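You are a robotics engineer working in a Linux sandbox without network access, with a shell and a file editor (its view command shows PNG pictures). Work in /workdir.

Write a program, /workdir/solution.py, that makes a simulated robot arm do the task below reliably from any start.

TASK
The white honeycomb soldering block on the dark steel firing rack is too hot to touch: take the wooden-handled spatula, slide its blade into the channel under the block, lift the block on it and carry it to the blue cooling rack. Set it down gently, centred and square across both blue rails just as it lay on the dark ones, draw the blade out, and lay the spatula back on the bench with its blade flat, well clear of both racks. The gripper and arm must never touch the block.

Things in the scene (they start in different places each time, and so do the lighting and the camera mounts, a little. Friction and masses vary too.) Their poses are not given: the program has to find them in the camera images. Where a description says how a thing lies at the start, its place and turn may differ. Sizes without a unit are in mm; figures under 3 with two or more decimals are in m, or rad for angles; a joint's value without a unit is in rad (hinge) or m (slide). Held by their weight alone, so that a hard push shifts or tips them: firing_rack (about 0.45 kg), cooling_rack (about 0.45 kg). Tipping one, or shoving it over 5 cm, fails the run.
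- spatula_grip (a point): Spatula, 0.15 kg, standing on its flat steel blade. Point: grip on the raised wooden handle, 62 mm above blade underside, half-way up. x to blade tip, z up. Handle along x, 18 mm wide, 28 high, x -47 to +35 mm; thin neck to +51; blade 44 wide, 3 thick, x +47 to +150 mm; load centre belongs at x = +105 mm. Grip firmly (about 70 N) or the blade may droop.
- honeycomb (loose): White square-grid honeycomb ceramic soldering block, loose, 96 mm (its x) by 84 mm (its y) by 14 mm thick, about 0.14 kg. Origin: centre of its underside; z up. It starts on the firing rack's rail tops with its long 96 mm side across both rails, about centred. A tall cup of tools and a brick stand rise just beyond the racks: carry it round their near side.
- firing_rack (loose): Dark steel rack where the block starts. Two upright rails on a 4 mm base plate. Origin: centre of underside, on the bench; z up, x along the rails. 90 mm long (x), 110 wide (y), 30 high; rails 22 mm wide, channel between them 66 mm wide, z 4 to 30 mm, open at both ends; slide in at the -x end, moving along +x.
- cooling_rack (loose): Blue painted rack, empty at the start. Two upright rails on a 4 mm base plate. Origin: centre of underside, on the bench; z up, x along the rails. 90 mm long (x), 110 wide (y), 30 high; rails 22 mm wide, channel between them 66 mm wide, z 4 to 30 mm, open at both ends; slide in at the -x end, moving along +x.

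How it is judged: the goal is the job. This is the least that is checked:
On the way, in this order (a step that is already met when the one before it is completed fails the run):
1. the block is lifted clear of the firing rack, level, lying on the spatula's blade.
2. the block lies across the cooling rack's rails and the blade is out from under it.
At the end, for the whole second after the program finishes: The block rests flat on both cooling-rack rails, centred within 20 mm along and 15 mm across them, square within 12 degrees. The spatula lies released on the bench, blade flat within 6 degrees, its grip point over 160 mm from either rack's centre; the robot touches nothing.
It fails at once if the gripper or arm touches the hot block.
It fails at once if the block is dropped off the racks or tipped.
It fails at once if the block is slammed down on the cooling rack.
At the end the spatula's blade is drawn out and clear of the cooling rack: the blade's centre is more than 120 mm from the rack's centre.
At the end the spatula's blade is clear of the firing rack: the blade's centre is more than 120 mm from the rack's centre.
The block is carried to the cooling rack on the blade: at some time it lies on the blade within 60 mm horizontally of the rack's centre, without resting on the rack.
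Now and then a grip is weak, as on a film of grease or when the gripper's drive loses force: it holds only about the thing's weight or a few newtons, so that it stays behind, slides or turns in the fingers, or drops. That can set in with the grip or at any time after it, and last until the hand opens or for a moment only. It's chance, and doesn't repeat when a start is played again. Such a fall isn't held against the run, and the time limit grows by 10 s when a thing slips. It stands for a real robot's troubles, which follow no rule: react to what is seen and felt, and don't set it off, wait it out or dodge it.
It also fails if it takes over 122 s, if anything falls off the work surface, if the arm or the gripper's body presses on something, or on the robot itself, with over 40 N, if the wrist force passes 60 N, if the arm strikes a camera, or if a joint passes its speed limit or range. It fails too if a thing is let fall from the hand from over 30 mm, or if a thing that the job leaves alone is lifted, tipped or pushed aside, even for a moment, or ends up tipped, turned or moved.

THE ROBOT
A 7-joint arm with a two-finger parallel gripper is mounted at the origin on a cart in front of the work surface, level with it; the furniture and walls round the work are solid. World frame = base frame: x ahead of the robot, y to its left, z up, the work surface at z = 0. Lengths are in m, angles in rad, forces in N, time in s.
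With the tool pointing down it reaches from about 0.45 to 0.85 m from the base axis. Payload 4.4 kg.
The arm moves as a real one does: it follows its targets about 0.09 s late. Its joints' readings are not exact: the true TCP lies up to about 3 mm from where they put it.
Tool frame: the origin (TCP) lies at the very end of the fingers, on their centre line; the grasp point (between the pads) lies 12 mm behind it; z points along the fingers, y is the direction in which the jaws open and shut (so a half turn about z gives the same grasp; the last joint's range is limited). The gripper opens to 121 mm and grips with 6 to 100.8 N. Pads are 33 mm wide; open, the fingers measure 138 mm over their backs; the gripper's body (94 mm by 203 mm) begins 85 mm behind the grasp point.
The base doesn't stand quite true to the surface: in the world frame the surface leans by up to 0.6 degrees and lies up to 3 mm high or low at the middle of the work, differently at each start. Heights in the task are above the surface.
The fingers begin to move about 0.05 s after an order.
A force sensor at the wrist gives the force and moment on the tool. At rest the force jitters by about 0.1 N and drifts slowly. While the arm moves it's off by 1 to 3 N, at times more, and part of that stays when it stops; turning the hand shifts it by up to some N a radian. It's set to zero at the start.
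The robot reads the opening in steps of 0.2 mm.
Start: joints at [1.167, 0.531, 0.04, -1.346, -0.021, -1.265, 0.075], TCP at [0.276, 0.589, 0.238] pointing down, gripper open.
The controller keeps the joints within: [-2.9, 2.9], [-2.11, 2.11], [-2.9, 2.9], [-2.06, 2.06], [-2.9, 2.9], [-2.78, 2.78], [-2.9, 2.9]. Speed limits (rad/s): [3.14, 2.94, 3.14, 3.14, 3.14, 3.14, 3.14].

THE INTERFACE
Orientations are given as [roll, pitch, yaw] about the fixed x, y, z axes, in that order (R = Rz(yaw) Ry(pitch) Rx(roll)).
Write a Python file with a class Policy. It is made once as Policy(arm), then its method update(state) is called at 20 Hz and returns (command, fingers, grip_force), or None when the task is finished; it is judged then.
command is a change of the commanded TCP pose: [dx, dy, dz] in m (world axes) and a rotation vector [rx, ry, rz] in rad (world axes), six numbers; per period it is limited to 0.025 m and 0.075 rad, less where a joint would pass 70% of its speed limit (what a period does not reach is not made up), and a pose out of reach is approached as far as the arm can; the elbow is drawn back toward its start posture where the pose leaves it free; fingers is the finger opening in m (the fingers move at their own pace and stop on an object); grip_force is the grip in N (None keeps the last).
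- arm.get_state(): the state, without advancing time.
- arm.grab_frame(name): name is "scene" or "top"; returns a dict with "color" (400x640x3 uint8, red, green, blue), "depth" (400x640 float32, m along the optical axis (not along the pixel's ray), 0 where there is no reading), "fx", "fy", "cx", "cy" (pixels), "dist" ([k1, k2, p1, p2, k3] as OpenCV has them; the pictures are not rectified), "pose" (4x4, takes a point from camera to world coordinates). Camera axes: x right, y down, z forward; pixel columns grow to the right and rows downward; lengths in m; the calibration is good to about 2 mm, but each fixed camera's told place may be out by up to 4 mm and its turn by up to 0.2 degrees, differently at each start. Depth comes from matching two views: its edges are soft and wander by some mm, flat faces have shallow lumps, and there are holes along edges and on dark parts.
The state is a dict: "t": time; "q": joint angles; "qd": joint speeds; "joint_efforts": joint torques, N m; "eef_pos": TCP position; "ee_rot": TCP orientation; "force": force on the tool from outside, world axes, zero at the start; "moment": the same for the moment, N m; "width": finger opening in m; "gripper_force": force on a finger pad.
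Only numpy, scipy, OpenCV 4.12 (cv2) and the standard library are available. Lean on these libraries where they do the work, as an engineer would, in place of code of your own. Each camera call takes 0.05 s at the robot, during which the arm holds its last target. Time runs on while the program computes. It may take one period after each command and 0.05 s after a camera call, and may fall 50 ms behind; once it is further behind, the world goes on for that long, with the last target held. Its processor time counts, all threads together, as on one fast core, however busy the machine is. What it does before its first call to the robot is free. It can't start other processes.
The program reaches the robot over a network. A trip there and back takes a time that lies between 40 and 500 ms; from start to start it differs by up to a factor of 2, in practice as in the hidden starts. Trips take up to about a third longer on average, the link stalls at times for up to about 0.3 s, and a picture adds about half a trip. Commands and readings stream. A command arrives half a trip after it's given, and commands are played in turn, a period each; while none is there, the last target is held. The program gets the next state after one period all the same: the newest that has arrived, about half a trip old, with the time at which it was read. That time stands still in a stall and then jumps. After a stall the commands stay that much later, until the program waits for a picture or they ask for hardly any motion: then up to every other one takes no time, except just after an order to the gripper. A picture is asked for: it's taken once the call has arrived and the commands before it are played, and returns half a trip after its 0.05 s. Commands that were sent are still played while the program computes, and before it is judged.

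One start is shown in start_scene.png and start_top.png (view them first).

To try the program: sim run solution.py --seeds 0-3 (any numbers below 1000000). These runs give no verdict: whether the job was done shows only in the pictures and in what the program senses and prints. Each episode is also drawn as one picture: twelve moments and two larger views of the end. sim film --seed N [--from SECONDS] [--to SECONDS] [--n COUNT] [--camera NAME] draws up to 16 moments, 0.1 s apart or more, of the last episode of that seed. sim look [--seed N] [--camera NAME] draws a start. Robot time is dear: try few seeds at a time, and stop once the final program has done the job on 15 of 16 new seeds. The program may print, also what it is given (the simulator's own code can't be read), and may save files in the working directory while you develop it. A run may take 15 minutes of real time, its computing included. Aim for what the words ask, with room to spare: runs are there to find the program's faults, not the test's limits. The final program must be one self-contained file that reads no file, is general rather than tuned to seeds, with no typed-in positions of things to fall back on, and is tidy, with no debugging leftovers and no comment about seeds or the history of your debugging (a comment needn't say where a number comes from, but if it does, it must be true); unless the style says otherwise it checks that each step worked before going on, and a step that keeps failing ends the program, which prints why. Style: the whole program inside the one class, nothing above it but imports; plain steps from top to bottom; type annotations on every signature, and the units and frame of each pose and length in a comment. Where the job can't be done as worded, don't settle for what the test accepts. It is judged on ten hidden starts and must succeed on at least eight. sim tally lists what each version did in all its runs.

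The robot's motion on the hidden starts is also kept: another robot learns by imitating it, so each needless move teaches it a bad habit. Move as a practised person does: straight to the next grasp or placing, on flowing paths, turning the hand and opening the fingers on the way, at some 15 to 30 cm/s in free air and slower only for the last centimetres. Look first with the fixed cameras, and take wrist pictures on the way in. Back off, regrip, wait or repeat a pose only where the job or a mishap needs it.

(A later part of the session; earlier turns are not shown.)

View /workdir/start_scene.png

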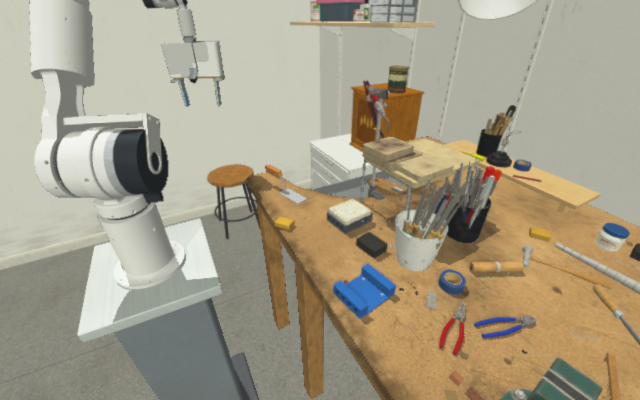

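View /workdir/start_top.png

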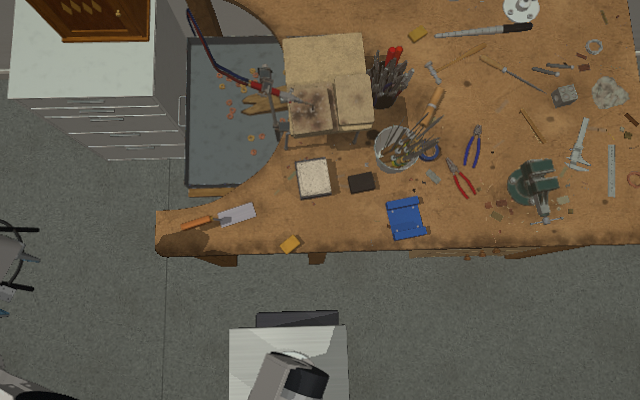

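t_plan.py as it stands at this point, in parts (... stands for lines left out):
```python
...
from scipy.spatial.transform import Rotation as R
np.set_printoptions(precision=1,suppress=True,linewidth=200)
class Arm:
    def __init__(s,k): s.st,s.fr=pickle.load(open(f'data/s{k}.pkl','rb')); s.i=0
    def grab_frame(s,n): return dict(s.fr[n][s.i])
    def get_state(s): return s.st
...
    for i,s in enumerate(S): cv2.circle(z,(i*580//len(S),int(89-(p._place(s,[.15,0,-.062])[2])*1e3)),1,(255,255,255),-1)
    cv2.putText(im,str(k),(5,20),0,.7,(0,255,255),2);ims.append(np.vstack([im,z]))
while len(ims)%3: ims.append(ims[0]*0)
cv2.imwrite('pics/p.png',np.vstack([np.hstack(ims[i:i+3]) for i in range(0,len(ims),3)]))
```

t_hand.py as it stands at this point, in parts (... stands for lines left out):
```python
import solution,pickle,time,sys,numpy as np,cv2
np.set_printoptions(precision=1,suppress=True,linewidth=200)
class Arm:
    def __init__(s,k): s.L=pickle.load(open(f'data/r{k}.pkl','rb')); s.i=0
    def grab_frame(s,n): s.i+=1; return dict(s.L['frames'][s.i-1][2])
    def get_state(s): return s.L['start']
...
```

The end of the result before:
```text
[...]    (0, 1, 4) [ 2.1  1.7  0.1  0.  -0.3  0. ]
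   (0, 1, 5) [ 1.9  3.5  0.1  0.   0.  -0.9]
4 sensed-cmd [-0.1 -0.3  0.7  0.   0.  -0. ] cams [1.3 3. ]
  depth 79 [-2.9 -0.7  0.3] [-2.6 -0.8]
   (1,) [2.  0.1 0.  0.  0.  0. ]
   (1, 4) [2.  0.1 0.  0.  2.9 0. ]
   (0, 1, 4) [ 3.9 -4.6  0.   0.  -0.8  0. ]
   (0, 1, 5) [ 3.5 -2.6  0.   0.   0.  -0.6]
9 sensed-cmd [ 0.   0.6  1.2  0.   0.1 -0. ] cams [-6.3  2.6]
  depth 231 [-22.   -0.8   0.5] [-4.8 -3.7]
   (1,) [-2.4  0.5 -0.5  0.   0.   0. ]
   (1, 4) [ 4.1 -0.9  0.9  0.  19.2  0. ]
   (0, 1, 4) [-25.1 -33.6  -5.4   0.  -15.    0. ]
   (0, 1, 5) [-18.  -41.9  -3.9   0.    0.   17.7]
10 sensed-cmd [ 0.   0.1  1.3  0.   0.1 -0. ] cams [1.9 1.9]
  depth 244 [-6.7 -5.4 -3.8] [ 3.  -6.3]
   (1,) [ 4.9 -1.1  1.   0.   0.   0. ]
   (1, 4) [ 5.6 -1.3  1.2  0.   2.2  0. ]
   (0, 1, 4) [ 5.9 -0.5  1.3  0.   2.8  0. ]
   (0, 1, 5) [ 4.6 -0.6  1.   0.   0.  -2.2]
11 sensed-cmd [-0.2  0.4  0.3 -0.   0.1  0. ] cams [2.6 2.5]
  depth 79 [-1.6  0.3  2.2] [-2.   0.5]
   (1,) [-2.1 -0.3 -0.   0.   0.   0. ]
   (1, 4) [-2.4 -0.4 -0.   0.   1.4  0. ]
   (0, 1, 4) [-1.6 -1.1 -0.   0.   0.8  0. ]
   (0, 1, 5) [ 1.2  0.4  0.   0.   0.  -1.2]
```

```bash
cd /workdir; cp solution.py v1.py; cat > solution.py <<'E'
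import itertools
from collections import deque
from collections.abc import Iterator, Sequence
from typing import Any

import cv2
import numpy as np
from scipy import ndimage, optimize, spatial, special
from scipy.spatial.transform import Rotation


class Policy:
    """Carries the hot block from the firing rack to the cooling rack on the spatula.

    Units are m, rad, s, N and N m. A pose is [x, y, z, roll, pitch, yaw]. Unless a comment says
    otherwise, poses and points are in the bench frame: the world frame, levelled so that the
    measured work surface is z = 0. The spatula's frame lies at its grip point (x to the tip, z up;
    positive pitch is tip down). The hand's frame lies at the grasp point (x toward the blade,
    z up the fingers). The frames of racks and block lie at the centre of their undersides
    (x along the rails, pointing the way the blade goes in).
    """

    Array = np.ndarray
    Box = Sequence[tuple[float, float]]  # x, y and z ranges, m
    View = dict[str, Any]  # a camera frame, with "pose" and "points" in the bench frame
    Path = list[tuple[Array, float]]  # spatula poses, each with the speed (m/s) at which to go there
    Order = tuple[Array, float, float]  # TCP change (world), finger opening, grip force
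    Steps = Iterator[Order]

    # Shapes, as boxes in the thing's own frame, m.
    BLADE = ((0.047, 0.150), (-0.022, 0.022), (-0.062, -0.059))
    HANDLE = ((-0.047, 0.035), (-0.009, 0.009), (-0.014, 0.014))
    BLOCK = ((-0.042, 0.042), (-0.048, 0.048), (0.0, 0.014))
    PLATE = ((-0.045, 0.045), (-0.055, 0.055), (0.0, 0.004))
    RACK = (PLATE, ((-0.045, 0.045), (-0.055, -0.033), (0.0, 0.030)), ((-0.045, 0.045), (0.033, 0.055), (0.0, 0.030)))
    LOAD = ((0.063, 0.147), (-0.048, 0.048), (-0.059, -0.045))  # the carried block, spatula frame
    LOAD_COLUMN = ((0.0, 0.150), (-0.050, 0.050), (-0.062, 0.300))  # the space over it, spatula frame
    BODY = ((-0.047, 0.047), (-0.102, 0.102), (0.085, 0.210))  # the gripper's body, hand frame
    LOAD_POINT = np.array([0.105, 0.0, -0.062])  # blade underside below the load, spatula frame
    TIP = np.array([0.150, 0.0, -0.062])  # blade underside at the tip, spatula frame

    # Heights above the bench, m.
    GRIP_Z = 0.062  # grip point of the standing spatula
    RAIL_Z = 0.030  # rail tops
    CHANNEL_Z = 0.0155  # blade underside, midway up the channel
    TALL_Z = 0.060  # things above this are gone round, things below it are gone over

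    # The arm, m: TCP, force sensor and wrist centre along the hand's z; shoulder, world frame.
    TCP_Z, SENSOR_Z, WRIST_Z = -0.012, 0.235, 0.364
    SHOULDER = np.array([0.0, 0.0, 0.287])
    HAND_MASS_MOMENT = 0.165  # hand's mass times its distance from the sensor, kg m

    # The height map: corner (m, bench frame), cells along x and y, cell size (m).
    MAP_ORIGIN, MAP_SHAPE, CELL = np.array([0.25, -0.65]), (140, 290), 0.004

    PERIOD = 0.05  # s
    FAST, CARRY, SLIDE, SLOW, GENTLE = 0.25, 0.18, 0.10, 0.045, 0.02  # m/s
    TURN_SPEED = 0.7  # rad/s
    BLEND = np.hanning(11)[1:-1]  # weights, one a period, that round off corners, starts and stops
    OPENING = 0.055  # m
    FIRM, LIGHT = 75.0, 20.0  # grip, N
    MAX_DROOP = 0.11  # rad; a blade that hangs lower than this is gripped afresh
    ATTEMPTS = 5

    class Stop(Exception):
        """The job can't go on."""

    class Mishap(Exception):
        """A step went wrong in a way that may be put right."""

    def __init__(self, arm: Any) -> None:
        self.arm = arm
        self.state = arm.get_state()
        self.cameras: dict[str, dict[str, np.ndarray]] = {}
        self.fingers, self.force = self.state["width"], self.FIRM
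        self.holding = False  # the spatula has been gripped
        self.loaded = False  # the block lies on the blade
        self.delivered = False  # the block lies where it belongs
        self.alert = True  # an unexpected load interrupts the motion
        self.under_block = False
        self.readings: deque[tuple[float, np.ndarray, float]] = deque(maxlen=3)
        self.surprises = deque([0.0] * 3, maxlen=3)
        self.moment_bias, self.moment_doubt = 0.0, 0.05  # N m
        self.steps = self._job()

    def update(self, state: dict[str, Any]) -> Order | None:
        self.state = state
        try:
            return next(self.steps, None)
        except self.Stop as reason:
            print(f"Stopped: {reason}.")
            return None

    # ------------------------------------------------------------------ The job

    def _job(self) -> Steps:
        self._survey()
        for _ in range(self.ATTEMPTS):
            try:
                if not self.holding:
                    yield from self._take_spatula()
                if not self.delivered:
                    if not self.loaded:
                        yield from self._scoop_block()
                    yield from self._deliver_block()
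                yield from self._lay_spatula_down()
                self._check_result()
                return
            except self.Mishap as mishap:
                print(f"At {self.state['t']:.1f} s {mishap}.")
                yield from self._recover()
        raise self.Stop(f"the job went wrong {self.ATTEMPTS} times")

    def _take_spatula(self) -> Steps:
        """Reach for the handle, opening and turning on the way, grip it and lift it off the bench."""
        self.trim = self._pitched(np.zeros(6), self.lean)  # hand pose less spatula pose
        self.fingers, self.force = self.OPENING, self.FIRM
        if np.linalg.norm(self.hand[:3] - self.spatula[:3]) > 0.025:
            yield from self._move([(self._raised(self.spatula, 0.07), self.FAST), (self._raised(self.spatula, 0.02), self.CARRY)])
        yield from self._move([(self.spatula, self.SLIDE)])
        yield from self._settle()
        self.fingers = 0.0
        deadline = self.state["t"] + 2.0
        while not (self._handle_in_hand() and self._pads_firm()):
            if self.state["t"] > deadline:
                raise self.Mishap("the fingers got no firm hold of the handle")
            yield self._order(self.hand)
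        self.holding = True
        yield from self._move([(self._raised(self.spatula, 0.014), self.SLOW)])

    def _scoop_block(self) -> Steps:
        """Line the blade up with the channel, slide it under the block and lift the block off the rails."""
        rack = self._nearest_rack(self.block)
        along, across, _ = self._local(rack, self.block[:3])
        turn = self.block[5] - rack[5]
        # The block's offset on its rack is shared out between the two channels, to spare their clearance.
        seat = self._seat(rack, along, np.clip(across / 2, -0.004, 0.004), np.clip(turn / 2, -0.04, 0.04))
        lane = self._plan_lane(rack, seat)
        yield from self._move(self._plan_travel(lane[0], self.FAST))
        yield from self._settle()
        self._true_up_blade()
        yield from self._move([(pose, self.SLIDE) for pose in lane])
        self._note_load(seat)
        self._mark(rack, self.PLATE, self.RAIL_Z)
        yield from self._move([(self._blade_at(seat, 0.019), self.GENTLE), (self._blade_at(seat, 0.042), self.SLOW)])

    def _deliver_block(self) -> Steps:
        """Carry the block to the cooling rack, let it down on the rails and draw the blade out."""
        along, across, turn = self.load
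        seat = self._seat(self.cooling, -along, np.clip(-across, -0.006, 0.006), np.clip(-turn, -0.07, 0.07))
        yield from self._move(self._plan_travel(self._blade_at(seat, 0.042), self.CARRY, loaded=True))
        yield from self._unload(self.cooling, seat)
        self.delivered = True

    def _unload(self, rack: Array, seat: Array) -> Steps:
        """Sink the blade into the rack's channel, so that the rails take the block, and draw it out."""
        yield from self._move([(self._blade_at(seat, 0.034), self.SLOW), (self._blade_at(seat, 0.022), self.GENTLE)])
        lane = self._plan_lane(rack, seat)
        yield from self._move([(seat, self.SLOW)] + [(pose, self.SLIDE) for pose in lane[-2::-1]])
        self._mark(rack, self.PLATE, self.RAIL_Z + self.BLOCK[2][1])

    def _lay_spatula_down(self) -> Steps:
        """Stand the spatula on free bench away from both racks, let go and lift the hand off it."""
        yield from self._put_down(self._plan_rest(final=True), self.FAST)
        yield from self._move([(self._raised(self.spatula, 0.06), self.CARRY)])
        yield from self._settle()

    def _put_down(self, spot: Array, speed: float) -> Steps:
        """Take the spatula to a pose on the bench and open the fingers."""
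        yield from self._move(self._plan_travel(self._raised(spot, 0.015), speed, loaded=self.loaded and not self.alert))
        self.force = self.FIRM if self.alert else self.LIGHT
        yield from self._move([(self._raised(spot, 0.0005), self.SLOW)])
        yield from self._settle()
        self.spatula, self.holding, self.fingers = spot, False, self.OPENING
        yield from self._pause(0.25)

    def _check_result(self) -> None:
        """Make sure from above that the block and the spatula lie as they should."""
        top = self._look("top")
        droop = self._measure_droop(top, self.spatula, self.BLADE)
        if not self._locate_block(top) or not self.delivered:
            raise self.Mishap("the block does not lie centred on the cooling rack")
        if droop is None or abs(droop) > 0.08:
            raise self.Mishap("the spatula does not stand where it was laid")
        along, across, _ = self._local(self.cooling, self.block[:3]) * 1000
        turn = np.degrees(self.block[5] - self.cooling[5])
        print(f"Done: the block is {along:.1f} mm along, {across:.1f} mm across and {turn:.1f} deg off the rack's centre.")

    # ------------------------------------------------------------------ Putting a mishap right

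    def _recover(self) -> Steps:
        """Stop, find out how things lie, and go on with the same grip if it is sound, else with a new one."""
        self.alert = False
        yield from self._brake()
        self.holding = self.holding and self._handle_in_hand()
        if self.holding:
            sound = yield from self._examine_grip()
            if not (sound and self.loaded) and (yield from self._leave_rack()):
                sound = yield from self._examine_grip()
            if sound and (self.loaded or self._locate_block(self._look("scene"))):
                self.alert = True
                return
        if self.holding and self._handle_in_hand():
            yield from self._put_down(self._plan_rest(final=False), self.SLIDE)
        self.holding, self.fingers = False, self.OPENING
        yield from self._pause(0.3)
        yield from self._find_things_again()
        self.moment_doubt, self.alert = 0.1, True

    def _examine_grip(self) -> Iterator[Order]:
        """Allow for the blade's droop; returns whether the grip is fit to go on with."""
        droop = self._measure_droop(self._look("scene"), self._spatula_in_hand(), self.LOAD if self.loaded else self.BLADE)
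        yield from self._pause(0.3)
        if droop is None:
            return False
        self.trim[4] -= droop
        bears_load = np.median(self.surprises) < 1 and self._handle_in_hand() and self._pads_firm()
        return bears_load and abs(self.trim[4] - self.lean) < self.MAX_DROOP

    def _leave_rack(self) -> Iterator[Order]:
        """Back the blade out of a channel, leaving the block on the rails; returns whether it was in one."""
        pose = self._spatula_in_hand()
        point = self._place(self._pitched(pose, -pose[4]), self.LOAD_POINT)
        rack = self._nearest_rack(point)
        along, across, height = self._local(rack, point)
        if self.loaded and np.hypot(along, across) < 0.04:
            seat = self._seat(rack, -self.load[0], 0.0, 0.0)
            yield from self._move([(self._blade_at(seat, height), self.SLOW)])
            yield from self._unload(rack, seat)
        elif not self.loaded and -0.10 < along < 0.03 and abs(across) < 0.015 and height < 0.06:
            lane = self._plan_lane(rack, self._seat(rack, 0.0, across, pose[5] - rack[5]))
            behind = [key for key in lane[::-1] if self._local(rack, key[:3])[0] < self._local(rack, pose[:3])[0]]
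            yield from self._move([(key, self.SLOW) for key in behind or lane[:1]])
        else:
            return False
        yield from self._settle()
        return True

    def _find_things_again(self) -> Steps:
        """Locate the block and the free spatula, from the side or else, with the arm drawn aside, from above."""
        scene = self._look("scene")
        seen = self._locate_block(scene) and (self.loaded or self._locate_spatula(scene))
        if np.linalg.norm(self.hand[:3] - self.spatula[:3]) > 0.025 or not seen:
            lifted = self._blade_at(self.hand - self.trim, 0.09)
            yield from self._move([(lifted, self.CARRY)])
        if not seen:
            aside = np.r_[self.home[:2] * 0.5 + self.first_spatula[:2] * 0.5, lifted[2:]]
            yield from self._move(self._plan_travel(aside, self.FAST))
            yield from self._settle()
            top = self._look("top")
            if not self._locate_block(top):
                raise self.Stop("the block lies neither on a rack nor on the blade, and it is too hot to pick up")
            if not (self.loaded or self._locate_spatula(top)):
                raise self.Stop("the spatula is not standing on the bench")
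            yield from self._move(self._plan_travel(self._raised(self.spatula, 0.09), self.FAST))

    # ------------------------------------------------------------------ Seeing

    def _survey(self) -> None:
        """Find the bench and everything on it, averaging the two cameras' views."""
        top, scene = self._look("top"), self._look("scene")
        frames = np.array([camera["bench"] for camera in self.cameras.values()])
        self.bench_turn = Rotation.from_matrix(frames[:, :3, :3]).mean()  # bench frame to world frame
        self.bench_shift = frames[:, :3, 3].mean(0)
        self.hand = self.home = self.last_hand = self._sensed_hand()  # commanded hand pose
        self.targets = deque([self.hand] * len(self.BLEND), maxlen=len(self.BLEND))

        spatula = self._detect_spatula(top)
        if spatula is None:
            raise self.Stop("the spatula is not in sight")
        cooling, block = self._detect_cooling_rack(top, spatula[5]), self._detect_block(top, self.RAIL_Z, spatula[5])
        if cooling is None or block is None:
            raise self.Stop("the cooling rack or the block is not in sight")
        found = np.array([[*self._fit(view, [([self.BLADE], spatula)]), *self._fit(view, [(self.RACK, cooling)]),
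                           *self._fit(view, [(self.RACK, self._raised(block, -self.RAIL_Z)), ([self.BLOCK], block)])]
                          for view in (top, scene)])
        self.spatula, self.cooling, self.firing, self.block = found.mean(0)
        self.first_spatula = self.spatula

        # Shift each camera so that its later pictures agree with the average.
        for camera, view, poses in zip(self.cameras.values(), (top, scene), found):
            shift = (found.mean(0) - poses)[1:, :3].mean(0)
            camera["bench"][:3, 3] -= shift
            view["points"] += shift
        on_blade = self._gap(self.BLADE, self._local(self.spatula, scene["points"])) < 0.012
        self.backdrop = np.where(on_blade, 1.0, scene["warmth"])  # the side view without the blade
        self._map_heights(top)
        self.lean = self._plan_lean()
        self.trim = self._pitched(np.zeros(6), self.lean)

    def _look(self, name: str) -> View:
        """Take a picture and add "points" (NaN without depth) and "warmth".

        Warmth is red against blue, which shadows don't change: 1 on the bench's wood, near 0 on
        steel and ceramic, negative on blue paint.
        """
        view = self.arm.grab_frame(name)
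        view["matrix"] = np.array([[view["fx"], 0, view["cx"]], [0, view["fy"], view["cy"]], [0, 0, 1]])
        view["dist"] = np.asarray(view["dist"])
        depth = cv2.medianBlur(view["depth"], 3)
        depth[depth == 0] = np.nan
        if name not in self.cameras:
            pixels = np.mgrid[:depth.shape[1], :depth.shape[0]].T.reshape(-1, 1, 2).astype(np.float32)
            rays = cv2.undistortPoints(pixels, view["matrix"], view["dist"]).reshape(*depth.shape, 2)
            rays = np.dstack([rays, np.ones_like(depth)])
            world = (rays * depth[..., None])[::3, ::3].reshape(-1, 3) @ view["pose"][:3, :3].T + view["pose"][:3, 3]
            self.cameras[name] = {"rays": rays, "bench": self._fit_bench(world)}
        camera = self.cameras[name]
        view["pose"] = np.linalg.inv(camera["bench"]) @ view["pose"]
        view["points"] = (camera["rays"] * depth[..., None]) @ view["pose"][:3, :3].T + view["pose"][:3, 3]
        red, _, blue = cv2.split(view["color"].astype(np.float32))
        warmth = (red - blue) / (red + blue + 8)
        on_bench = (np.abs(view["points"][..., 2]) < 0.003) & (view["points"][..., 0] > 0.3)
        view["warmth"] = warmth / np.median(warmth[on_bench])
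        return view

    @staticmethod
    def _fit_bench(points: Array) -> Array:
        """The 4x4 transform from bench frame to world frame, from world points on and about the bench."""
        points = points[np.all(np.abs(points - [0.55, 0, 0]) < [0.3, 0.6, 0.02], axis=1)]
        terms = np.c_[points[:, :2], np.ones(len(points))]
        keep = np.ones(len(points), bool)
        for tolerance in (0.008, 0.005, 0.004, 0.004):
            plane = np.linalg.lstsq(terms[keep], points[keep, 2], rcond=None)[0]
            keep = np.abs(terms @ plane - points[:, 2]) < tolerance
        frame = np.eye(4)
        frame[:3, :3] = Rotation.from_rotvec([plane[1], -plane[0], 0]).as_matrix()
        frame[2, 3] = plane[2]
        return frame

    @staticmethod
    def _patches(view: View, mask: Array, box: Box) -> list[tuple[Array, Array]]:
        """Patches of the mask about as large as the box, best first: (pose, x along the long side; points)."""
        mask = cv2.morphologyEx(mask.astype(np.uint8), cv2.MORPH_OPEN, np.ones((3, 3), np.uint8))
        labels, _ = ndimage.label(mask)
        found = []
        for label, window in enumerate(ndimage.find_objects(labels), 1):
            points = view["points"][window][labels[window] == label]
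            centre, sides, degrees = cv2.minAreaRect(points[:, :2].astype(np.float32))
            misfit = np.abs(np.sort(sides) - np.sort(np.ptp(box[:2], axis=1))).max()
            if misfit < 0.025:
                yaw = np.radians(degrees) + (np.pi / 2 if sides[1] > sides[0] else 0)
                found.append((misfit, np.r_[centre, 0, 0, 0, yaw], points))
        return [patch[1:] for patch in sorted(found, key=lambda patch: patch[0])]

    def _detect_spatula(self, view: View) -> Array | None:
        """Rough pose of the spatula: a grey patch on the bench with raised wood behind one end."""
        height = view["points"][..., 2]
        wood = view["points"][(np.abs(height - 0.07) < 0.02) & (view["warmth"] > 0.8)]
        for blade, _ in self._patches(view, (view["warmth"] < 0.5) & (np.abs(height) < 0.012), self.BLADE):
            for yaw in (blade[5], blade[5] + np.pi):
                pose = np.r_[blade[:5], self._unwound(yaw, self.hand[5], 2 * np.pi)]
                pose[:3] = self._place(pose, np.array([-np.mean(self.BLADE[0]), 0, self.GRIP_Z]))
                if np.sum(self._gap(self.HANDLE, self._local(pose, wood)) < 0.008) > 25:
                    return pose
        return None

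    def _detect_cooling_rack(self, view: View, heading: float) -> Array | None:
        """Rough pose of the blue rack, its x the way along the rails that is nearer the heading."""
        blue = (view["warmth"] < -0.25) & (np.abs(view["points"][..., 2] - 0.015) < 0.025)
        for pose, points in self._patches(view, blue, self.PLATE):
            rails = self._local(pose, points[points[:, 2] > 0.018])
            if len(rails) > 200:
                across = rails[:, 0].std() > rails[:, 1].std()
                return np.r_[pose[:5], self._unwound(pose[5] + across * np.pi / 2, heading, np.pi)]
        return None

    def _detect_block(self, view: View, underside: float, heading: float) -> Array | None:
        """Rough pose of the block, if it lies level at that height, its x the side nearest the heading."""
        rise = view["points"][..., 2] - underside - self.BLOCK[2][1]
        for pose, _ in self._patches(view, (np.abs(view["warmth"] - 0.3) < 0.45) & (np.abs(rise - 0.001) < 0.009), self.BLOCK):
            return np.r_[pose[:2], underside, 0, 0, self._unwound(pose[5], heading, np.pi / 2)]
        return None

    def _locate_spatula(self, view: View) -> bool:
        """Update the pose of the spatula standing on the bench; returns whether it was seen."""
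        spatula = self._detect_spatula(view)
        if spatula is not None:
            self.spatula = self._fit(view, [([self.BLADE], spatula)])[0]
        return spatula is not None

    def _locate_block(self, view: View) -> bool:
        """Update where the block is, on a rack or on the standing spatula; returns whether it was seen."""
        block = self._detect_block(view, self.RAIL_Z, self.cooling[5])
        if block is not None:
            rack = self._nearest_rack(block)
            rack[:], self.block = self._fit(view, [(self.RACK, rack), ([self.BLOCK], block)])
            along, across, _ = np.abs(self._local(rack, self.block[:3]))
            square = abs(self.block[5] - rack[5]) < 0.14
            self.loaded, self.delivered = False, rack is self.cooling and along < 0.013 and across < 0.010 and square
            self._mark(rack, self.PLATE, self.RAIL_Z + self.BLOCK[2][1])
            return along < 0.04 and across < 0.025
        block = self._detect_block(view, 0.003, self.spatula[5])
        if block is None or self.holding:
            return False
        self.block = self._fit(view, [([self.BLOCK], block)])[0]
        self._note_load(self.spatula)
        self.loaded, self.delivered = abs(self.load[0]) < 0.035 and abs(self.load[1]) < 0.018, False
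        return self.loaded

    def _note_load(self, spatula: Array) -> None:
        """Note the block's offset from the load point (along, across, turn; spatula frame)."""
        self.load = np.r_[(self._local(spatula, self.block[:3]) - self.LOAD_POINT)[:2], self.block[5] - spatula[5]]

    def _true_up_blade(self) -> None:
        """Measure how the held blade lies, and trim the hand's poses so that it goes where it is sent."""
        scene = self._look("scene")
        pose = self._spatula_in_hand()
        droop = self._measure_droop(scene, pose, self.BLADE)
        if droop is None or abs(self.trim[4] - droop - self.lean) > self.MAX_DROOP:
            raise self.Mishap("the blade has turned in the fingers")
        seen = self._fit(scene, [([self.BLADE], self._pitched(pose, droop))], free=[1], backdrop=self.backdrop)[0]
        self.trim[:2] -= np.clip(seen[:2] - pose[:2], -0.005, 0.005)
        if abs(droop) > 0.02:
            self.trim[4] -= droop

    def _measure_droop(self, view: View, pose: Array, box: Box) -> float | None:
        """The pitch about the grip point by which the box's top face lies below where the pose puts it."""
        (near, far), (_, half_width), (_, face) = box
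        points = view["points"][(np.abs(view["warmth"] - 0.15) < 0.45) & (view["points"][..., 2] > -0.01)]
        x, y, z = self._local(pose, points).T
        radius = np.hypot(x, z)
        on_face = (np.abs(y) < half_width - 0.008) & (radius > np.hypot(near + 0.01, face)) & (radius < np.hypot(far - 0.01, face))
        angles = np.arcsin(face / radius[on_face]) - np.arctan2(z, x)[on_face]
        groups = [angles[np.abs(angles - centre) < 0.04] for centre in np.arange(-0.14, 0.8, 0.01)]
        largest = max(groups, key=len)
        return float(np.median(largest)) if len(largest) > 25 else None

    def _fit(self, view: View, parts: list[tuple[Sequence[Box], Array]], free: Sequence[int] = (0, 1, 5),
             backdrop: Array | None = None) -> Array:
        """Refine the poses of parts (boxes, rough pose; rearmost first) until their outlines match the picture.

        free lists the pose coordinates that may change, shifts being along the part's own axes.
        The parts are drawn over the backdrop (a warmth picture), or else over plain wood.
        """
        corners = [np.vstack([list(itertools.product(*box)) for box in boxes]) for boxes, _ in parts]
        seen = np.vstack([self._project(view, self._place(pose, points)) for (_, pose), points in zip(parts, corners)])
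        low = np.maximum(seen.min(0).astype(int) - 7, 0)
        high = np.minimum(seen.max(0).astype(int) + 8, view["depth"].shape[::-1])
        window = np.s_[low[1]:high[1], low[0]:high[0]]
        image = view["warmth"][window]
        pixels = np.vstack([np.mgrid[window][::-1].reshape(2, -1), np.ones(image.size)])

        def poses(change: np.ndarray) -> np.ndarray:
            moves = np.zeros((len(parts), 6))
            moves[:, free] = change.reshape(len(parts), -1)
            moves *= np.repeat([0.001, 0.01], 3)  # the solver's units: 1 mm, 0.01 rad
            return np.array([np.r_[self._place(pose, move[:3]), pose[3:] + move[3:]] for (_, pose), move in zip(parts, moves)])

        def covers(change: np.ndarray) -> Iterator[np.ndarray]:
            for pose, points in zip(poses(change), corners):
                outlines = self._project(view, self._place(pose, points)).reshape(-1, 8, 2)
                outside = np.min([(spatial.ConvexHull(outline).equations @ pixels).max(0) for outline in outlines], axis=0)
                yield special.expit(-outside / 0.4).reshape(image.shape)

        def misfit(change: np.ndarray, blur: float) -> np.ndarray:
            drawn = np.ones(image.shape) if backdrop is None else backdrop[window].astype(float)
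            for cover, shade in zip(covers(change), shades):
                drawn += cover * (shade - drawn)
            return np.ravel(np.gradient(cv2.GaussianBlur(drawn - image, (0, 0), blur)))

        change = np.zeros(len(parts) * len(free))
        *rear, front = covers(change)
        shades = [np.median(image[cover - front > 0.8]) for cover in rear] + [np.median(image[front > 0.8])]
        for blur in (2.0, 0.8):  # pixels
            change = optimize.least_squares(misfit, change, args=(blur,), xtol=1e-2, ftol=1e-3, max_nfev=10).x
        return poses(change)

    @staticmethod
    def _project(view: View, points: Array) -> Array:
        """The pixels (column, row) at which the points appear."""
        local = (points - view["pose"][:3, 3]) @ view["pose"][:3, :3]
        return cv2.projectPoints(local, np.zeros(3), np.zeros(3), view["matrix"], view["dist"])[0][:, 0]

    def _map_heights(self, top: View) -> None:
        """Map the heights of all but the spatula (-1 where there is no bench), and list the tall points."""
        points = top["points"][top["points"][..., 2] > -0.015]
        round_handle = ((-0.07, 0.07), (-0.03, 0.03), (-0.058, 0.1))  # spatula frame
        points = points[self._gap(round_handle, self._local(self.spatula, points)) > 0]
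        heights = np.full(self.MAP_SHAPE, -1.0)
        np.maximum.at(heights, self._cells(points), points[:, 2])
        heights[[0, -1]] = heights[:, [0, -1]] = -1
        heights = ndimage.median_filter(heights, 3)
        holes = ndimage.binary_closing(heights > -1, np.ones((11, 11))) & (heights == -1)
        self.heights = np.where(holes, ndimage.maximum_filter(np.where(heights < self.TALL_Z, heights, 0), 11), heights)
        self._mark(self.spatula, self.BLADE, 0.0, margin=0.006)
        tall = self.heights > self.TALL_Z
        rim = tall & (self.heights - ndimage.minimum_filter(self.heights, 3) > 0.01)
        self.tall = np.c_[self.MAP_ORIGIN + self.CELL * np.argwhere(rim), self.heights[rim]]

    def _mark(self, pose: Array, box: Box, height: float, margin: float = 0.0) -> None:
        """Enter a height in the map under the box."""
        self.heights[self._cells(self._place(pose, self._underside(box, margin, 0.0025)))] = height

    def _cells(self, points: Array) -> tuple[Array, Array]:
        """The map cells under the points."""
        cells = np.rint((points[..., :2] - self.MAP_ORIGIN) / self.CELL).astype(int)
        return tuple(np.moveaxis(np.clip(cells, 0, np.array(self.MAP_SHAPE) - 1), -1, 0))

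    # ------------------------------------------------------------------ Planning

    def _seat(self, rack: Array, along: float, across: float, turn: float) -> Array:
        """The spatula's pose in a rack's channel, its load point and yaw offset so in the rack's frame."""
        point = np.r_[self._place(rack, np.array([along, across, self.CHANNEL_Z])), 0, 0, rack[5] + turn]
        return np.r_[self._place(point, -self.LOAD_POINT), point[3:]]

    def _strain(self, poses: Array, lean: float) -> Array:
        """For each spatula pose, a cost that grows as hand or load near tall things and as the arm folds up."""
        hands = Rotation.from_euler("xyz", self._pitched(poses, lean)[:, 3:]).as_matrix()
        blades = Rotation.from_euler("xyz", poses[:, 3:]).as_matrix()
        around = np.column_stack([poses[:, :2].min(0) - 0.18, poses[:, :2].max(0) + 0.18])
        offsets = self.tall[self._gap(around, self.tall[:, :2]) == 0] - poses[:, None, :3]
        body_gap = self._gap(self.BODY, offsets @ hands).min(1, initial=1.0)
        load_gap = self._gap(self.LOAD_COLUMN, offsets @ blades).min(1, initial=1.0)
        reach = np.linalg.norm(poses[:, :3] + self.WRIST_Z * hands[:, :, 2] - self.SHOULDER, axis=1)
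        shortfalls = np.array([(0.035 - body_gap) / 0.012, (0.03 - load_gap) / 0.012, (0.49 - reach) / 0.035])
        return (np.maximum(shortfalls, 0) ** 2).sum(0)

    def _plan_lean(self) -> float:
        """The hand's pitch on the handle: upright, unless tall things or the arm's reach call for a lean."""
        poses = [self.spatula]
        for rack in (self.firing, self.cooling):
            seat = self._seat(rack, 0.0, 0.0, 0.0)
            poses += [seat, self._blade_at(seat, 0.05), self._seat(rack, -0.07, 0.0, 0.0)]
        return min(np.radians(np.arange(-32, 9, 4)), key=lambda lean: self._strain(np.array(poses), lean).sum() + 3 * abs(lean))

    def _plan_lane(self, rack: Array, seat: Array) -> list[Array]:
        """Spatula poses from before the rack to the seat.

        The blade glides in level, or tip down where something lies in the way, and then levels out.
        """
        tip = self._local(rack, self._place(seat, self.TIP))
        mouth_x = self.PLATE[0][0]
        # The highest thing in the blade's way at each x of the rack's frame.
        xs = np.arange(-0.2, 0.06, 0.002)
        strip = np.stack(np.meshgrid(xs, tip[1] + np.arange(-0.03, 0.031, 0.003), 0.0, indexing="ij"), -1)
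        floor = self.heights[self._cells(self._place(rack, strip))].max((1, 2))
        floor = ndimage.maximum_filter1d(np.where((floor > 0.008) & (xs < mouth_x - 0.011), floor, 0.0), 7)
        floor[xs > mouth_x - 0.003] = self.PLATE[2][1]

        def pose(x: float, z: float, pitch: float) -> np.ndarray:
            at_tip = np.r_[self._place(rack, np.array([x, tip[1], z])), 0, pitch, seat[5]]
            return np.r_[self._place(at_tip, -self.TIP), at_tip[3:]]

        options = []
        behind_tip = np.linspace(0, np.ptp(self.BLADE[0]), 36)
        for pitch, start in itertools.product(np.radians([0, 3, 6, 9, 12, 15]), (-0.08, -0.06)):
            strain = self._strain(pose(start, self.CHANNEL_Z, pitch)[None], self.trim[4])[0]
            for mouth_z, level_x in itertools.product(self.CHANNEL_Z + np.arange(0, 0.008, 0.0015), (-0.03, -0.005, 0.015, 0.03)):
                # Tip x, tip z (rack frame) and pitch at the start, where it begins to level, and at the seat.
                keys = np.array([[x, mouth_z - (x - mouth_x) * np.tan(pitch), pitch] for x in (start, level_x)] + [[tip[0], tip[2], 0]])
                x = np.linspace(start, tip[0], 30)[:, None]
                z, angle = np.interp(x, keys[:, 0], keys[:, 1]), np.interp(x, keys[:, 0], keys[:, 2])
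                blade_x, blade_z = x - behind_tip * np.cos(angle), z + behind_tip * np.sin(angle)
                below = (blade_z - np.interp(blade_x, xs, floor)).min()
                above = (self.RAIL_Z - np.ptp(self.BLADE[2]) - blade_z)[blade_x > mouth_x - 0.005].min()
                clearance = min(below, above, 0.012)
                options.append((strain + ((0.012 - clearance) / 0.004) ** 2 + 2 * pitch + 10 * start, clearance, keys))
        _, clearance, keys = min(options, key=lambda option: option[0])
        if clearance < 0.001:
            raise self.Stop("the way into the rack's channel is blocked")
        return [pose(*key) for key in keys]

    def _plan_travel(self, goal: Array, speed: float, loaded: bool = False) -> Path:
        """A path from the present target to the goal that bows round tall things and arches over low ones."""
        share = np.linspace(0, 1, 21)[:, None]
        line = (1 - share) * (self.targets[-1] - self.trim) + share * goal

        def bowed(bows: tuple[float, float]) -> np.ndarray:
            poses = line.copy()
            poses[:, :1] += 3 * share * (1 - share) * ((1 - share) * bows[0] + share * bows[1])
            return poses

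        def cost(bows: tuple[float, float]) -> float:
            poses = bowed(bows)
            length = np.linalg.norm(np.diff(poses[:, :2], axis=0), axis=1).sum()
            return self._strain(self._raised(poses[1:-1:2], 0.015), self.trim[4]).mean() + 5 * length

        poses = bowed(min(itertools.product(np.arange(-0.12, 0.091, 0.03), repeat=2), key=cost))
        under = np.vstack([self._underside(box, 0.010, 0.006) for box in [self.BLADE, self.LOAD][:1 + loaded]])
        for pose in poses[1:-1]:
            points = self._place(pose, under)
            heights = self.heights[self._cells(points)]
            pose[2] += max((np.where(heights < self.TALL_Z, heights, 0) + 0.018 - points[:, 2]).max(), 0)
        way = np.r_[0, np.cumsum(np.linalg.norm(np.diff(poses[:, :2], axis=0), axis=1))]
        arch = np.minimum(np.maximum.accumulate(poses[:, 2]), np.maximum.accumulate(poses[::-1, 2])[::-1])
        poses[:, 2] = (arch - 0.3 * np.abs(way[:, None] - way)).max(1)
        return [(poses[0], self.SLIDE)] + [(pose, speed) for pose in poses[1:]] + [(goal, self.SLIDE)]

    def _plan_rest(self, final: bool) -> Array:
        """The nearest pose at which the spatula can stand on free bench; the final one is far from both racks."""
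        start = self.targets[-1] - self.trim
        blade_room = ndimage.distance_transform_edt(np.abs(self.heights) < 0.008) * self.CELL
        finger_room = ndimage.distance_transform_edt(self.heights < 0.036) * self.CELL
        spots = start[:2] + np.mgrid[-0.15:0.15:0.01, -0.1:0.75:0.01].reshape(2, -1).T
        box = self.LOAD if self.loaded and not final else self.BLADE
        options = []
        for yaw in (start[5], self.first_spatula[5]):
            standing = np.array([0, 0, self.GRIP_Z, 0, 0, yaw])
            outline = self._place(standing, self._underside(box, 0.0, 0.015))[:, :2]
            good = blade_room[self._cells(spots[:, None] + outline)].min(1) > (0.018 if final else 0.010)
            good &= finger_room[self._cells(spots)] > 0.05
            for rack in (self.firing, self.cooling) if final else ():
                good &= np.linalg.norm(spots - rack[:2], axis=1) > 0.21
                good &= np.linalg.norm(spots + outline.mean(0) - rack[:2], axis=1) > 0.17
            options += [standing + np.r_[spot, 0, 0, 0, 0] for spot in spots[good]]
        if not options:
            raise self.Stop("there is no free place on the bench for the spatula")
        poses = np.array(options)
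        # Going forward counts double: a hanging tip trails safely, but digs in when pushed.
        ahead = np.maximum(self._local(start, poses[:, :3])[:, 0], 0)
        way = np.linalg.norm(poses[:, :2] - start[:2], axis=1) + ahead + 0.1 * np.abs(poses[:, 5] - start[5])
        nearest = np.argsort(way)[:300]
        return poses[nearest[np.argmin(way[nearest] + 0.1 * self._strain(poses[nearest], self.trim[4]))]]

    def _nearest_rack(self, pose: Array) -> Array:
        return min(self.firing, self.cooling, key=lambda rack: np.linalg.norm(rack[:2] - pose[:2]))

    # ------------------------------------------------------------------ Moving

    def _move(self, path: Path) -> Steps:
        """Follow the path; its end blends into whatever comes next."""
        hands = np.array([self.targets[-1]] + [pose + self.trim for pose, _ in path])
        legs = np.diff(hands, axis=0)
        durations = np.maximum(np.linalg.norm(legs[:, :3], axis=1) / [speed for _, speed in path],
                               np.linalg.norm(legs[:, 3:], axis=1) / self.TURN_SPEED)
        times = np.r_[0, np.cumsum(durations + 1e-6)]
        clock = np.linspace(0, times[-1], max(round(times[-1] / self.PERIOD), 1) + 1)[1:]
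        for target in np.column_stack([np.interp(clock, times, values) for values in hands.T]):
            yield self._blend(target)

    def _settle(self) -> Steps:
        """Come to rest at the last target."""
        for _ in self.BLEND[1:]:
            yield self._blend(self.targets[-1])

    def _pause(self, seconds: float) -> Steps:
        for _ in range(round(seconds / self.PERIOD)):
            yield self._order(self.hand)

    def _brake(self) -> Steps:
        """Stop short, and stay until the readings are those of the arm at rest."""
        step = self.hand - self.last_hand
        for share in (0.7, 0.4, 0.15):
            yield self._order(self.hand + share * step)
        self.targets.extend([self.hand] * len(self.BLEND))
        deadline = self.state["t"] + 1.0
        while self.state["t"] < deadline and np.linalg.norm(self._sensed_hand()[:3] - self.hand[:3]) > 0.003:
            yield self._order(self.hand)

    def _blend(self, target: Array) -> Order:
        self.targets.append(target)
        return self._order(np.average(self.targets, axis=0, weights=self.BLEND))

    def _order(self, hand: Array) -> Order:
        """Check what the arm feels, then give the order that takes the hand to the pose."""
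        self._feel()
        tcp = np.array([0, 0, self.TCP_Z])
        shift = self._place(hand, tcp) - self._place(self.hand, tcp)
        turn = Rotation.from_euler("xyz", hand[3:]) * Rotation.from_euler("xyz", self.hand[3:]).inv()
        self.last_hand, self.hand = self.hand, hand
        return self.bench_turn.apply([shift, turn.as_rotvec()]).ravel(), self.fingers, self.force

    # ------------------------------------------------------------------ Feeling

    def _feel(self) -> None:
        """Raise a Mishap if the grip fails or the wrist bears something other than the load it should."""
        if self.readings and self.state["t"] <= self.readings[-1][0]:
            return
        hand = self._sensed_hand()
        left = np.array([-np.sin(hand[5]), np.cos(hand[5]), 0])
        self.readings.append((self.state["t"], hand, self.state["moment"] @ left))
        times = np.diff([reading[0] for reading in self.readings])
        if len(times) == 2 and times.max() < 2 * self.PERIOD:
            self.surprises.append(self._weigh())
        if not self.alert:
            return
        if self.holding and not (self._handle_in_hand() and self._pads_firm()):
            raise self.Mishap("the grip gave way")
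        if min(self.surprises) > 1 or min(list(self.surprises)[1:]) > 2 or np.linalg.norm(self.state["force"]) > 25:
            self.surprises.extend([0.0] * 3)
            raise self.Mishap("the load on the wrist changed unexpectedly")

    def _weigh(self) -> float:
        """How far the pitching moment of the last reading but one is from that expected; 1 is the tolerance."""
        times, hands, moments = (np.array(column) for column in zip(*self.readings))
        hand, pitch = hands[1], hands[1, 4]
        centres = np.array([self._place(pose, np.array([0, 0, 0.14])) for pose in hands])
        acceleration = 2 * np.polyfit(times - times[1], centres, 2)[0]
        forward, up = acceleration[:2] @ [np.cos(hand[5]), np.sin(hand[5])], acceleration[2] + 9.81

        def moment(mass: float, ahead: float) -> float:
            return mass * ((ahead - self.SENSOR_Z * np.sin(pitch)) * up + (self.SENSOR_Z * np.cos(pitch) + 0.04) * forward)

        # The readings come late, so what the blade should bear is told from the pose they were read at.
        point = self._place(hand - self.trim, self.LOAD_POINT)
        gripped = self.state["width"] < 0.03
        at_rack = gripped and np.linalg.norm(point[:2] - self._nearest_rack(point)[:2]) < 0.035
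        under_block = at_rack and point[2] < self.RAIL_Z - 0.003
        if under_block or (self.under_block and at_rack):
            self.loaded = not under_block
        self.under_block = under_block
        spatula, block = moment(0.15, 0.073), moment(0.14, self.LOAD_POINT[0])
        weight = spatula + self.loaded * block
        if point[2] < 0.007 and self.state["width"] < self.OPENING - 0.002:
            self.moment_doubt = 0.25 * abs(weight)  # on the bench, between the fingers
            return 0.0
        if at_rack and 0.021 < point[2] < 0.035:
            self.moment_doubt = 0.25 * abs(block)  # the block is passing between rails and blade
            return 0.0
        expected = self.HAND_MASS_MOMENT * (forward * np.cos(pitch) - up * np.sin(pitch)) + gripped * weight
        error = moments[1] - expected - self.moment_bias
        surprise = abs(error) / (0.05 + self.moment_doubt)
        if surprise < 1 or not gripped:
            self.moment_bias += 0.15 * error
            self.moment_doubt *= 0.85
        return surprise

    def _handle_in_hand(self) -> bool:
        return abs(self.state["width"] - np.ptp(self.HANDLE[1])) < 0.004

    def _pads_firm(self) -> bool:
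        return self.state["gripper_force"] > 0.6 * self.FIRM

    def _sensed_hand(self) -> Array:
        """The hand's pose as the joints tell it; the hand's frame is the tool's, turned half round about y."""
        turn = self.bench_turn.inv() * Rotation.from_euler("xyz", self.state["ee_rot"]) * Rotation.from_euler("y", np.pi)
        tcp = self.bench_turn.inv().apply(self.state["eef_pos"] - self.bench_shift)
        return np.r_[tcp - turn.apply([0, 0, self.TCP_Z]), turn.as_euler("xyz")]

    def _spatula_in_hand(self) -> Array:
        """The pose that the held spatula should have, with the arm at rest."""
        return self.hand - self.trim

    # ------------------------------------------------------------------ Geometry

    @staticmethod
    def _place(pose: Array, points: Array) -> Array:
        """Points of the pose's frame, in the bench frame."""
        return points @ Rotation.from_euler("xyz", pose[3:]).as_matrix().T + pose[:3]

    @staticmethod
    def _local(pose: Array, points: Array) -> Array:
        """Points of the bench frame, in the pose's frame."""
        return (points - pose[:3]) @ Rotation.from_euler("xyz", pose[3:]).as_matrix()

    @staticmethod
    def _gap(box: Box, points: Array) -> Array:
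        """The distances from the box to points of its frame."""
        low, high = np.transpose(box)
        return np.linalg.norm(points - np.clip(points, low, high), axis=-1)

    @staticmethod
    def _underside(box: Box, margin: float, step: float) -> Array:
        """A grid of points over the box's underside and a margin round it, in the box's frame."""
        x, y = (np.linspace(low - margin, high + margin, int((high - low + 2 * margin) / step) + 2) for low, high in box[:2])
        return np.stack(np.meshgrid(x, y, box[2][0]), -1).reshape(-1, 3)

    @staticmethod
    def _raised(pose: Array, rise: float) -> Array:
        return pose + [0, 0, rise, 0, 0, 0]

    @staticmethod
    def _pitched(pose: Array, pitch: float) -> Array:
        return pose + [0, 0, 0, 0, pitch, 0]

    def _blade_at(self, pose: Array, height: float) -> Array:
        """The level spatula pose with its blade's underside at that height."""
        return np.r_[pose[:2], height + self.GRIP_Z, 0, 0, pose[5]]

    @staticmethod
    def _unwound(angle: float, target: float, period: float) -> float:
        """The angle, less as many periods as bring it nearest the target."""
        return angle - period * round((angle - target) / period)
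E
cat > t_plan.py <<'E'
import solution,pickle,time,sys,os,numpy as np,cv2
from scipy.spatial.transform import Rotation as R
np.set_printoptions(precision=1,suppress=True,linewidth=200)
class Arm:
    def __init__(s,k):
        if os.path.exists(f'data/s{k}.pkl'): s.st,fr=pickle.load(open(f'data/s{k}.pkl','rb')); s.fr={n:fr[n][0] for n in fr}
        else: L=pickle.load(open(f'data/r{k}.pkl','rb')); s.st=L['start']; s.fr={f[0]:f[2] for f in L['frames'][:2]}
    def grab_frame(s,n): return dict(s.fr[n])
    def get_state(s): return s.st
class P(solution.Policy):
    def _feel(s): pass
    def _true_up_blade(s): pass
    def _check_result(s): pass
    def _plan_lane(s,*a):
        r=super()._plan_lane(*a); s.lanes.append(round(r[0][4]*57.3)); return r
ims=[]
for k in map(int,sys.argv[1:]):
    a=Arm(k);p=P(a);H=[];T=[];p.lanes=[]
    st=dict(a.st)
    while True:
        t=time.process_time();c=p.update(st);T.append(time.process_time()-t)
        if c is None:break
        H.append(p.hand.copy())
        if c[1]==0: st.update(width=.018,gripper_force=70)
    H=np.array(H);S=H-p.trim
    hands=R.from_euler('xyz',H[:,3:]).as_matrix()
    gap=p._gap(p.BODY,(p.tall-H[:,None,:3])@hands).min(1)[25:]
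    cg=p._gap(p.LOAD_COLUMN,(p.tall-S[:,None,:3])@R.from_euler('xyz',S[:,3:]).as_matrix()).min(1)[25:]
    reach=np.linalg.norm(H[:,:3]+.364*hands[:,:,2]-[0,0,.287],axis=1)
    sc=p._look('scene');d=p._detect_spatula(sc);b=p._detect_block(sc,.03,p.cooling[5])
    print(k,'T',len(H)/20,'cpu',[round(t,2) for t in T if t>.03],'lean',round(p.trim[4]*57.3),'gap',round(gap.min()*1e3),round(cg.min()*1e3),'reach',reach.min().round(3),p.lanes,'scene det',None if d is None else (d-p.first_spatula)[[0,1,5]]*[1e3,1e3,57],None if b is None else (b-p.block)[[0,1,5]]*[1e3,1e3,57])
    im=cv2.applyColorMap(np.clip((p.heights+.01)/.1*255,0,255).astype(np.uint8),cv2.COLORMAP_TURBO);im=cv2.resize(im,None,fx=2,fy=2,interpolation=0)
    px=lambda q:tuple(((q[:2]-p.MAP_ORIGIN)/.002).astype(int)[::-1].tolist())
    for s in S:
        cv2.circle(im,px(s),1,(255,255,255),-1);cv2.circle(im,px(p._place(s,np.array([.105,0,-.062]))),1,(0,0,0),-1)
    im=np.ascontiguousarray(im[::-1,::-1]);z=np.zeros((90,580,3),np.uint8)
    for i,s in enumerate(S): cv2.circle(z,(i*580//len(S),int(89-(p._place(s,p.TIP)[2])*1e3)),1,(255,255,255),-1)
    cv2.putText(im,str(k),(5,20),0,.7,(0,255,255),2);ims.append(np.vstack([im,z]))
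while len(ims)%3: ims.append(ims[0]*0)
cv2.imwrite('pics/p.png',np.vstack([np.hstack(ims[i:i+3]) for i in range(0,len(ims),3)]))
E
OMP_NUM_THREADS=1 python3 t_plan.py $(seq 0 11)
cat > t_mon.py <<'E'
from t_hand import *
for k in sys.argv[1:]:
    a=Arm(k);p=solution.Policy(a);p._survey();p.trim=a.L['steps'][-1][4].copy();p.lean=p.trim[4];p.alert=False;out=[]
    for st,*_ in a.L['steps']:
        p.state=st;p._feel();out.append((st['t'],min(p.surprises),min(list(p.surprises)[1:])/2,p.loaded))
    o=np.array(out);print(k,'max3',round(o[:,1].max(),2),'at',o[o[:,1].argmax(),0],'max2',round(o[:,2].max(),2),'loaded',o[o[:,3]>0,0][[0,-1]])
    p.hand=a.L['steps'][a.L['frames'][2][1]-1][1];t0=p.trim.copy();p._true_up_blade();print('   trim',(p.trim-t0)*U)
E
python3 t_mon.py 3 4 9 10 11
```

View /workdir/pics/p.png

```text
0 T 12.95 cpu [0.36, 0.03, 0.05] lean -12 gap 20 24 reach 0.464 [0, 6] scene det [ 0.8  2.6 -1.6] [ 3.3  2.7 -0.7]
1 T 12.65 cpu [0.33, 0.03, 0.05] lean -8 gap 13 8 reach 0.468 [9, 0] scene det [-4.1  1.   2.2] [ 5.4  3.3 -2.1]
2 T 13.25 cpu [0.32, 0.04] lean -8 gap 31 31 reach 0.491 [0, 0] scene det [-3.6 -3.   2.4] [-1.2  3.6  0. ]
3 T 12.85 cpu [0.35, 0.04] lean 8 gap 30 44 reach 0.477 [3, 0] scene det [ 2.7 -0.6 -2.1] [3.5 2.1 0.3]
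4 T 13.4 cpu [0.31, 0.03, 0.04, 0.04] lean -32 gap 27 33 reach 0.458 [0, 3] scene det [-0.1  3.1 -1. ] [0.3 0.5 1.6]
5 T 13.15 cpu [0.35, 0.03, 0.05] lean -16 gap 19 13 reach 0.477 [0, 0] scene det [-0.3  3.  -0.2] [ 1.3  1.4 -1.2]
6 T 12.8 cpu [0.34, 0.04] lean 0 gap 34 21 reach 0.482 [0, 0] scene det [ 3.8  2.9 -1. ] [-0.3  1.5 -0.5]
7 T 13.15 cpu [0.3, 0.04, 0.04] lean 0 gap 33 31 reach 0.486 [0, 0] scene det [-0.6  1.7  0.9] [2.5 2.4 0.9]
8 T 13.05 cpu [0.4, 0.03, 0.05, 0.04] lean 0 gap 13 48 reach 0.485 [0, 3] scene det [-3.9  4.4  0.4] [ 3.6  2.  -1.4]
9 T 11.95 cpu [0.31] lean 8 gap 59 23 reach 0.465 [12, 3] scene det [-1.4  3.2 -0.1] [ 2.1  0.6 -0.4]
10 T 12.95 cpu [0.32, 0.04, 0.04] lean -24 gap 29 21 reach 0.466 [12, 0] scene det [ 0.7  5.5 -0.1] [ 0.9  0.4 -0. ]
11 T 12.6 cpu [0.36, 0.04, 0.06, 0.03] lean -32 gap 15 21 reach 0.457 [0, 0] scene det [ 1.6  2.7 -1. ] [ 0.2  3.5 -0.2]
3 max3 0.29 at 9.7833 max2 0.2 loaded [ 9.2 12.1]
   trim [-0.1 -0.   0.   0.   1.6  0. ]
4 max3 0.31 at 3.1917 max2 0.22 loaded [ 8.3 11.2]
   trim [ 2.5 -0.1  0.   0.   0.   0. ]
9 max3 0.37 at 9.5 max2 0.32 loaded [ 8.9 11. ]
   trim [-1.7 -0.4  0.   0.   0.   0. ]
10 max3 11.07 at 7.8083 max2 5.55 loaded [ 9.5 12.1]
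   trim [-1.7 -0.4  0.   0.  -2.6  0. ]
11 max3 0.4 at 8.475 max2 0.2 loaded [ 8.2 10.6]
   trim [ 2.  -0.3  0.   0.   0.   0. ]
```

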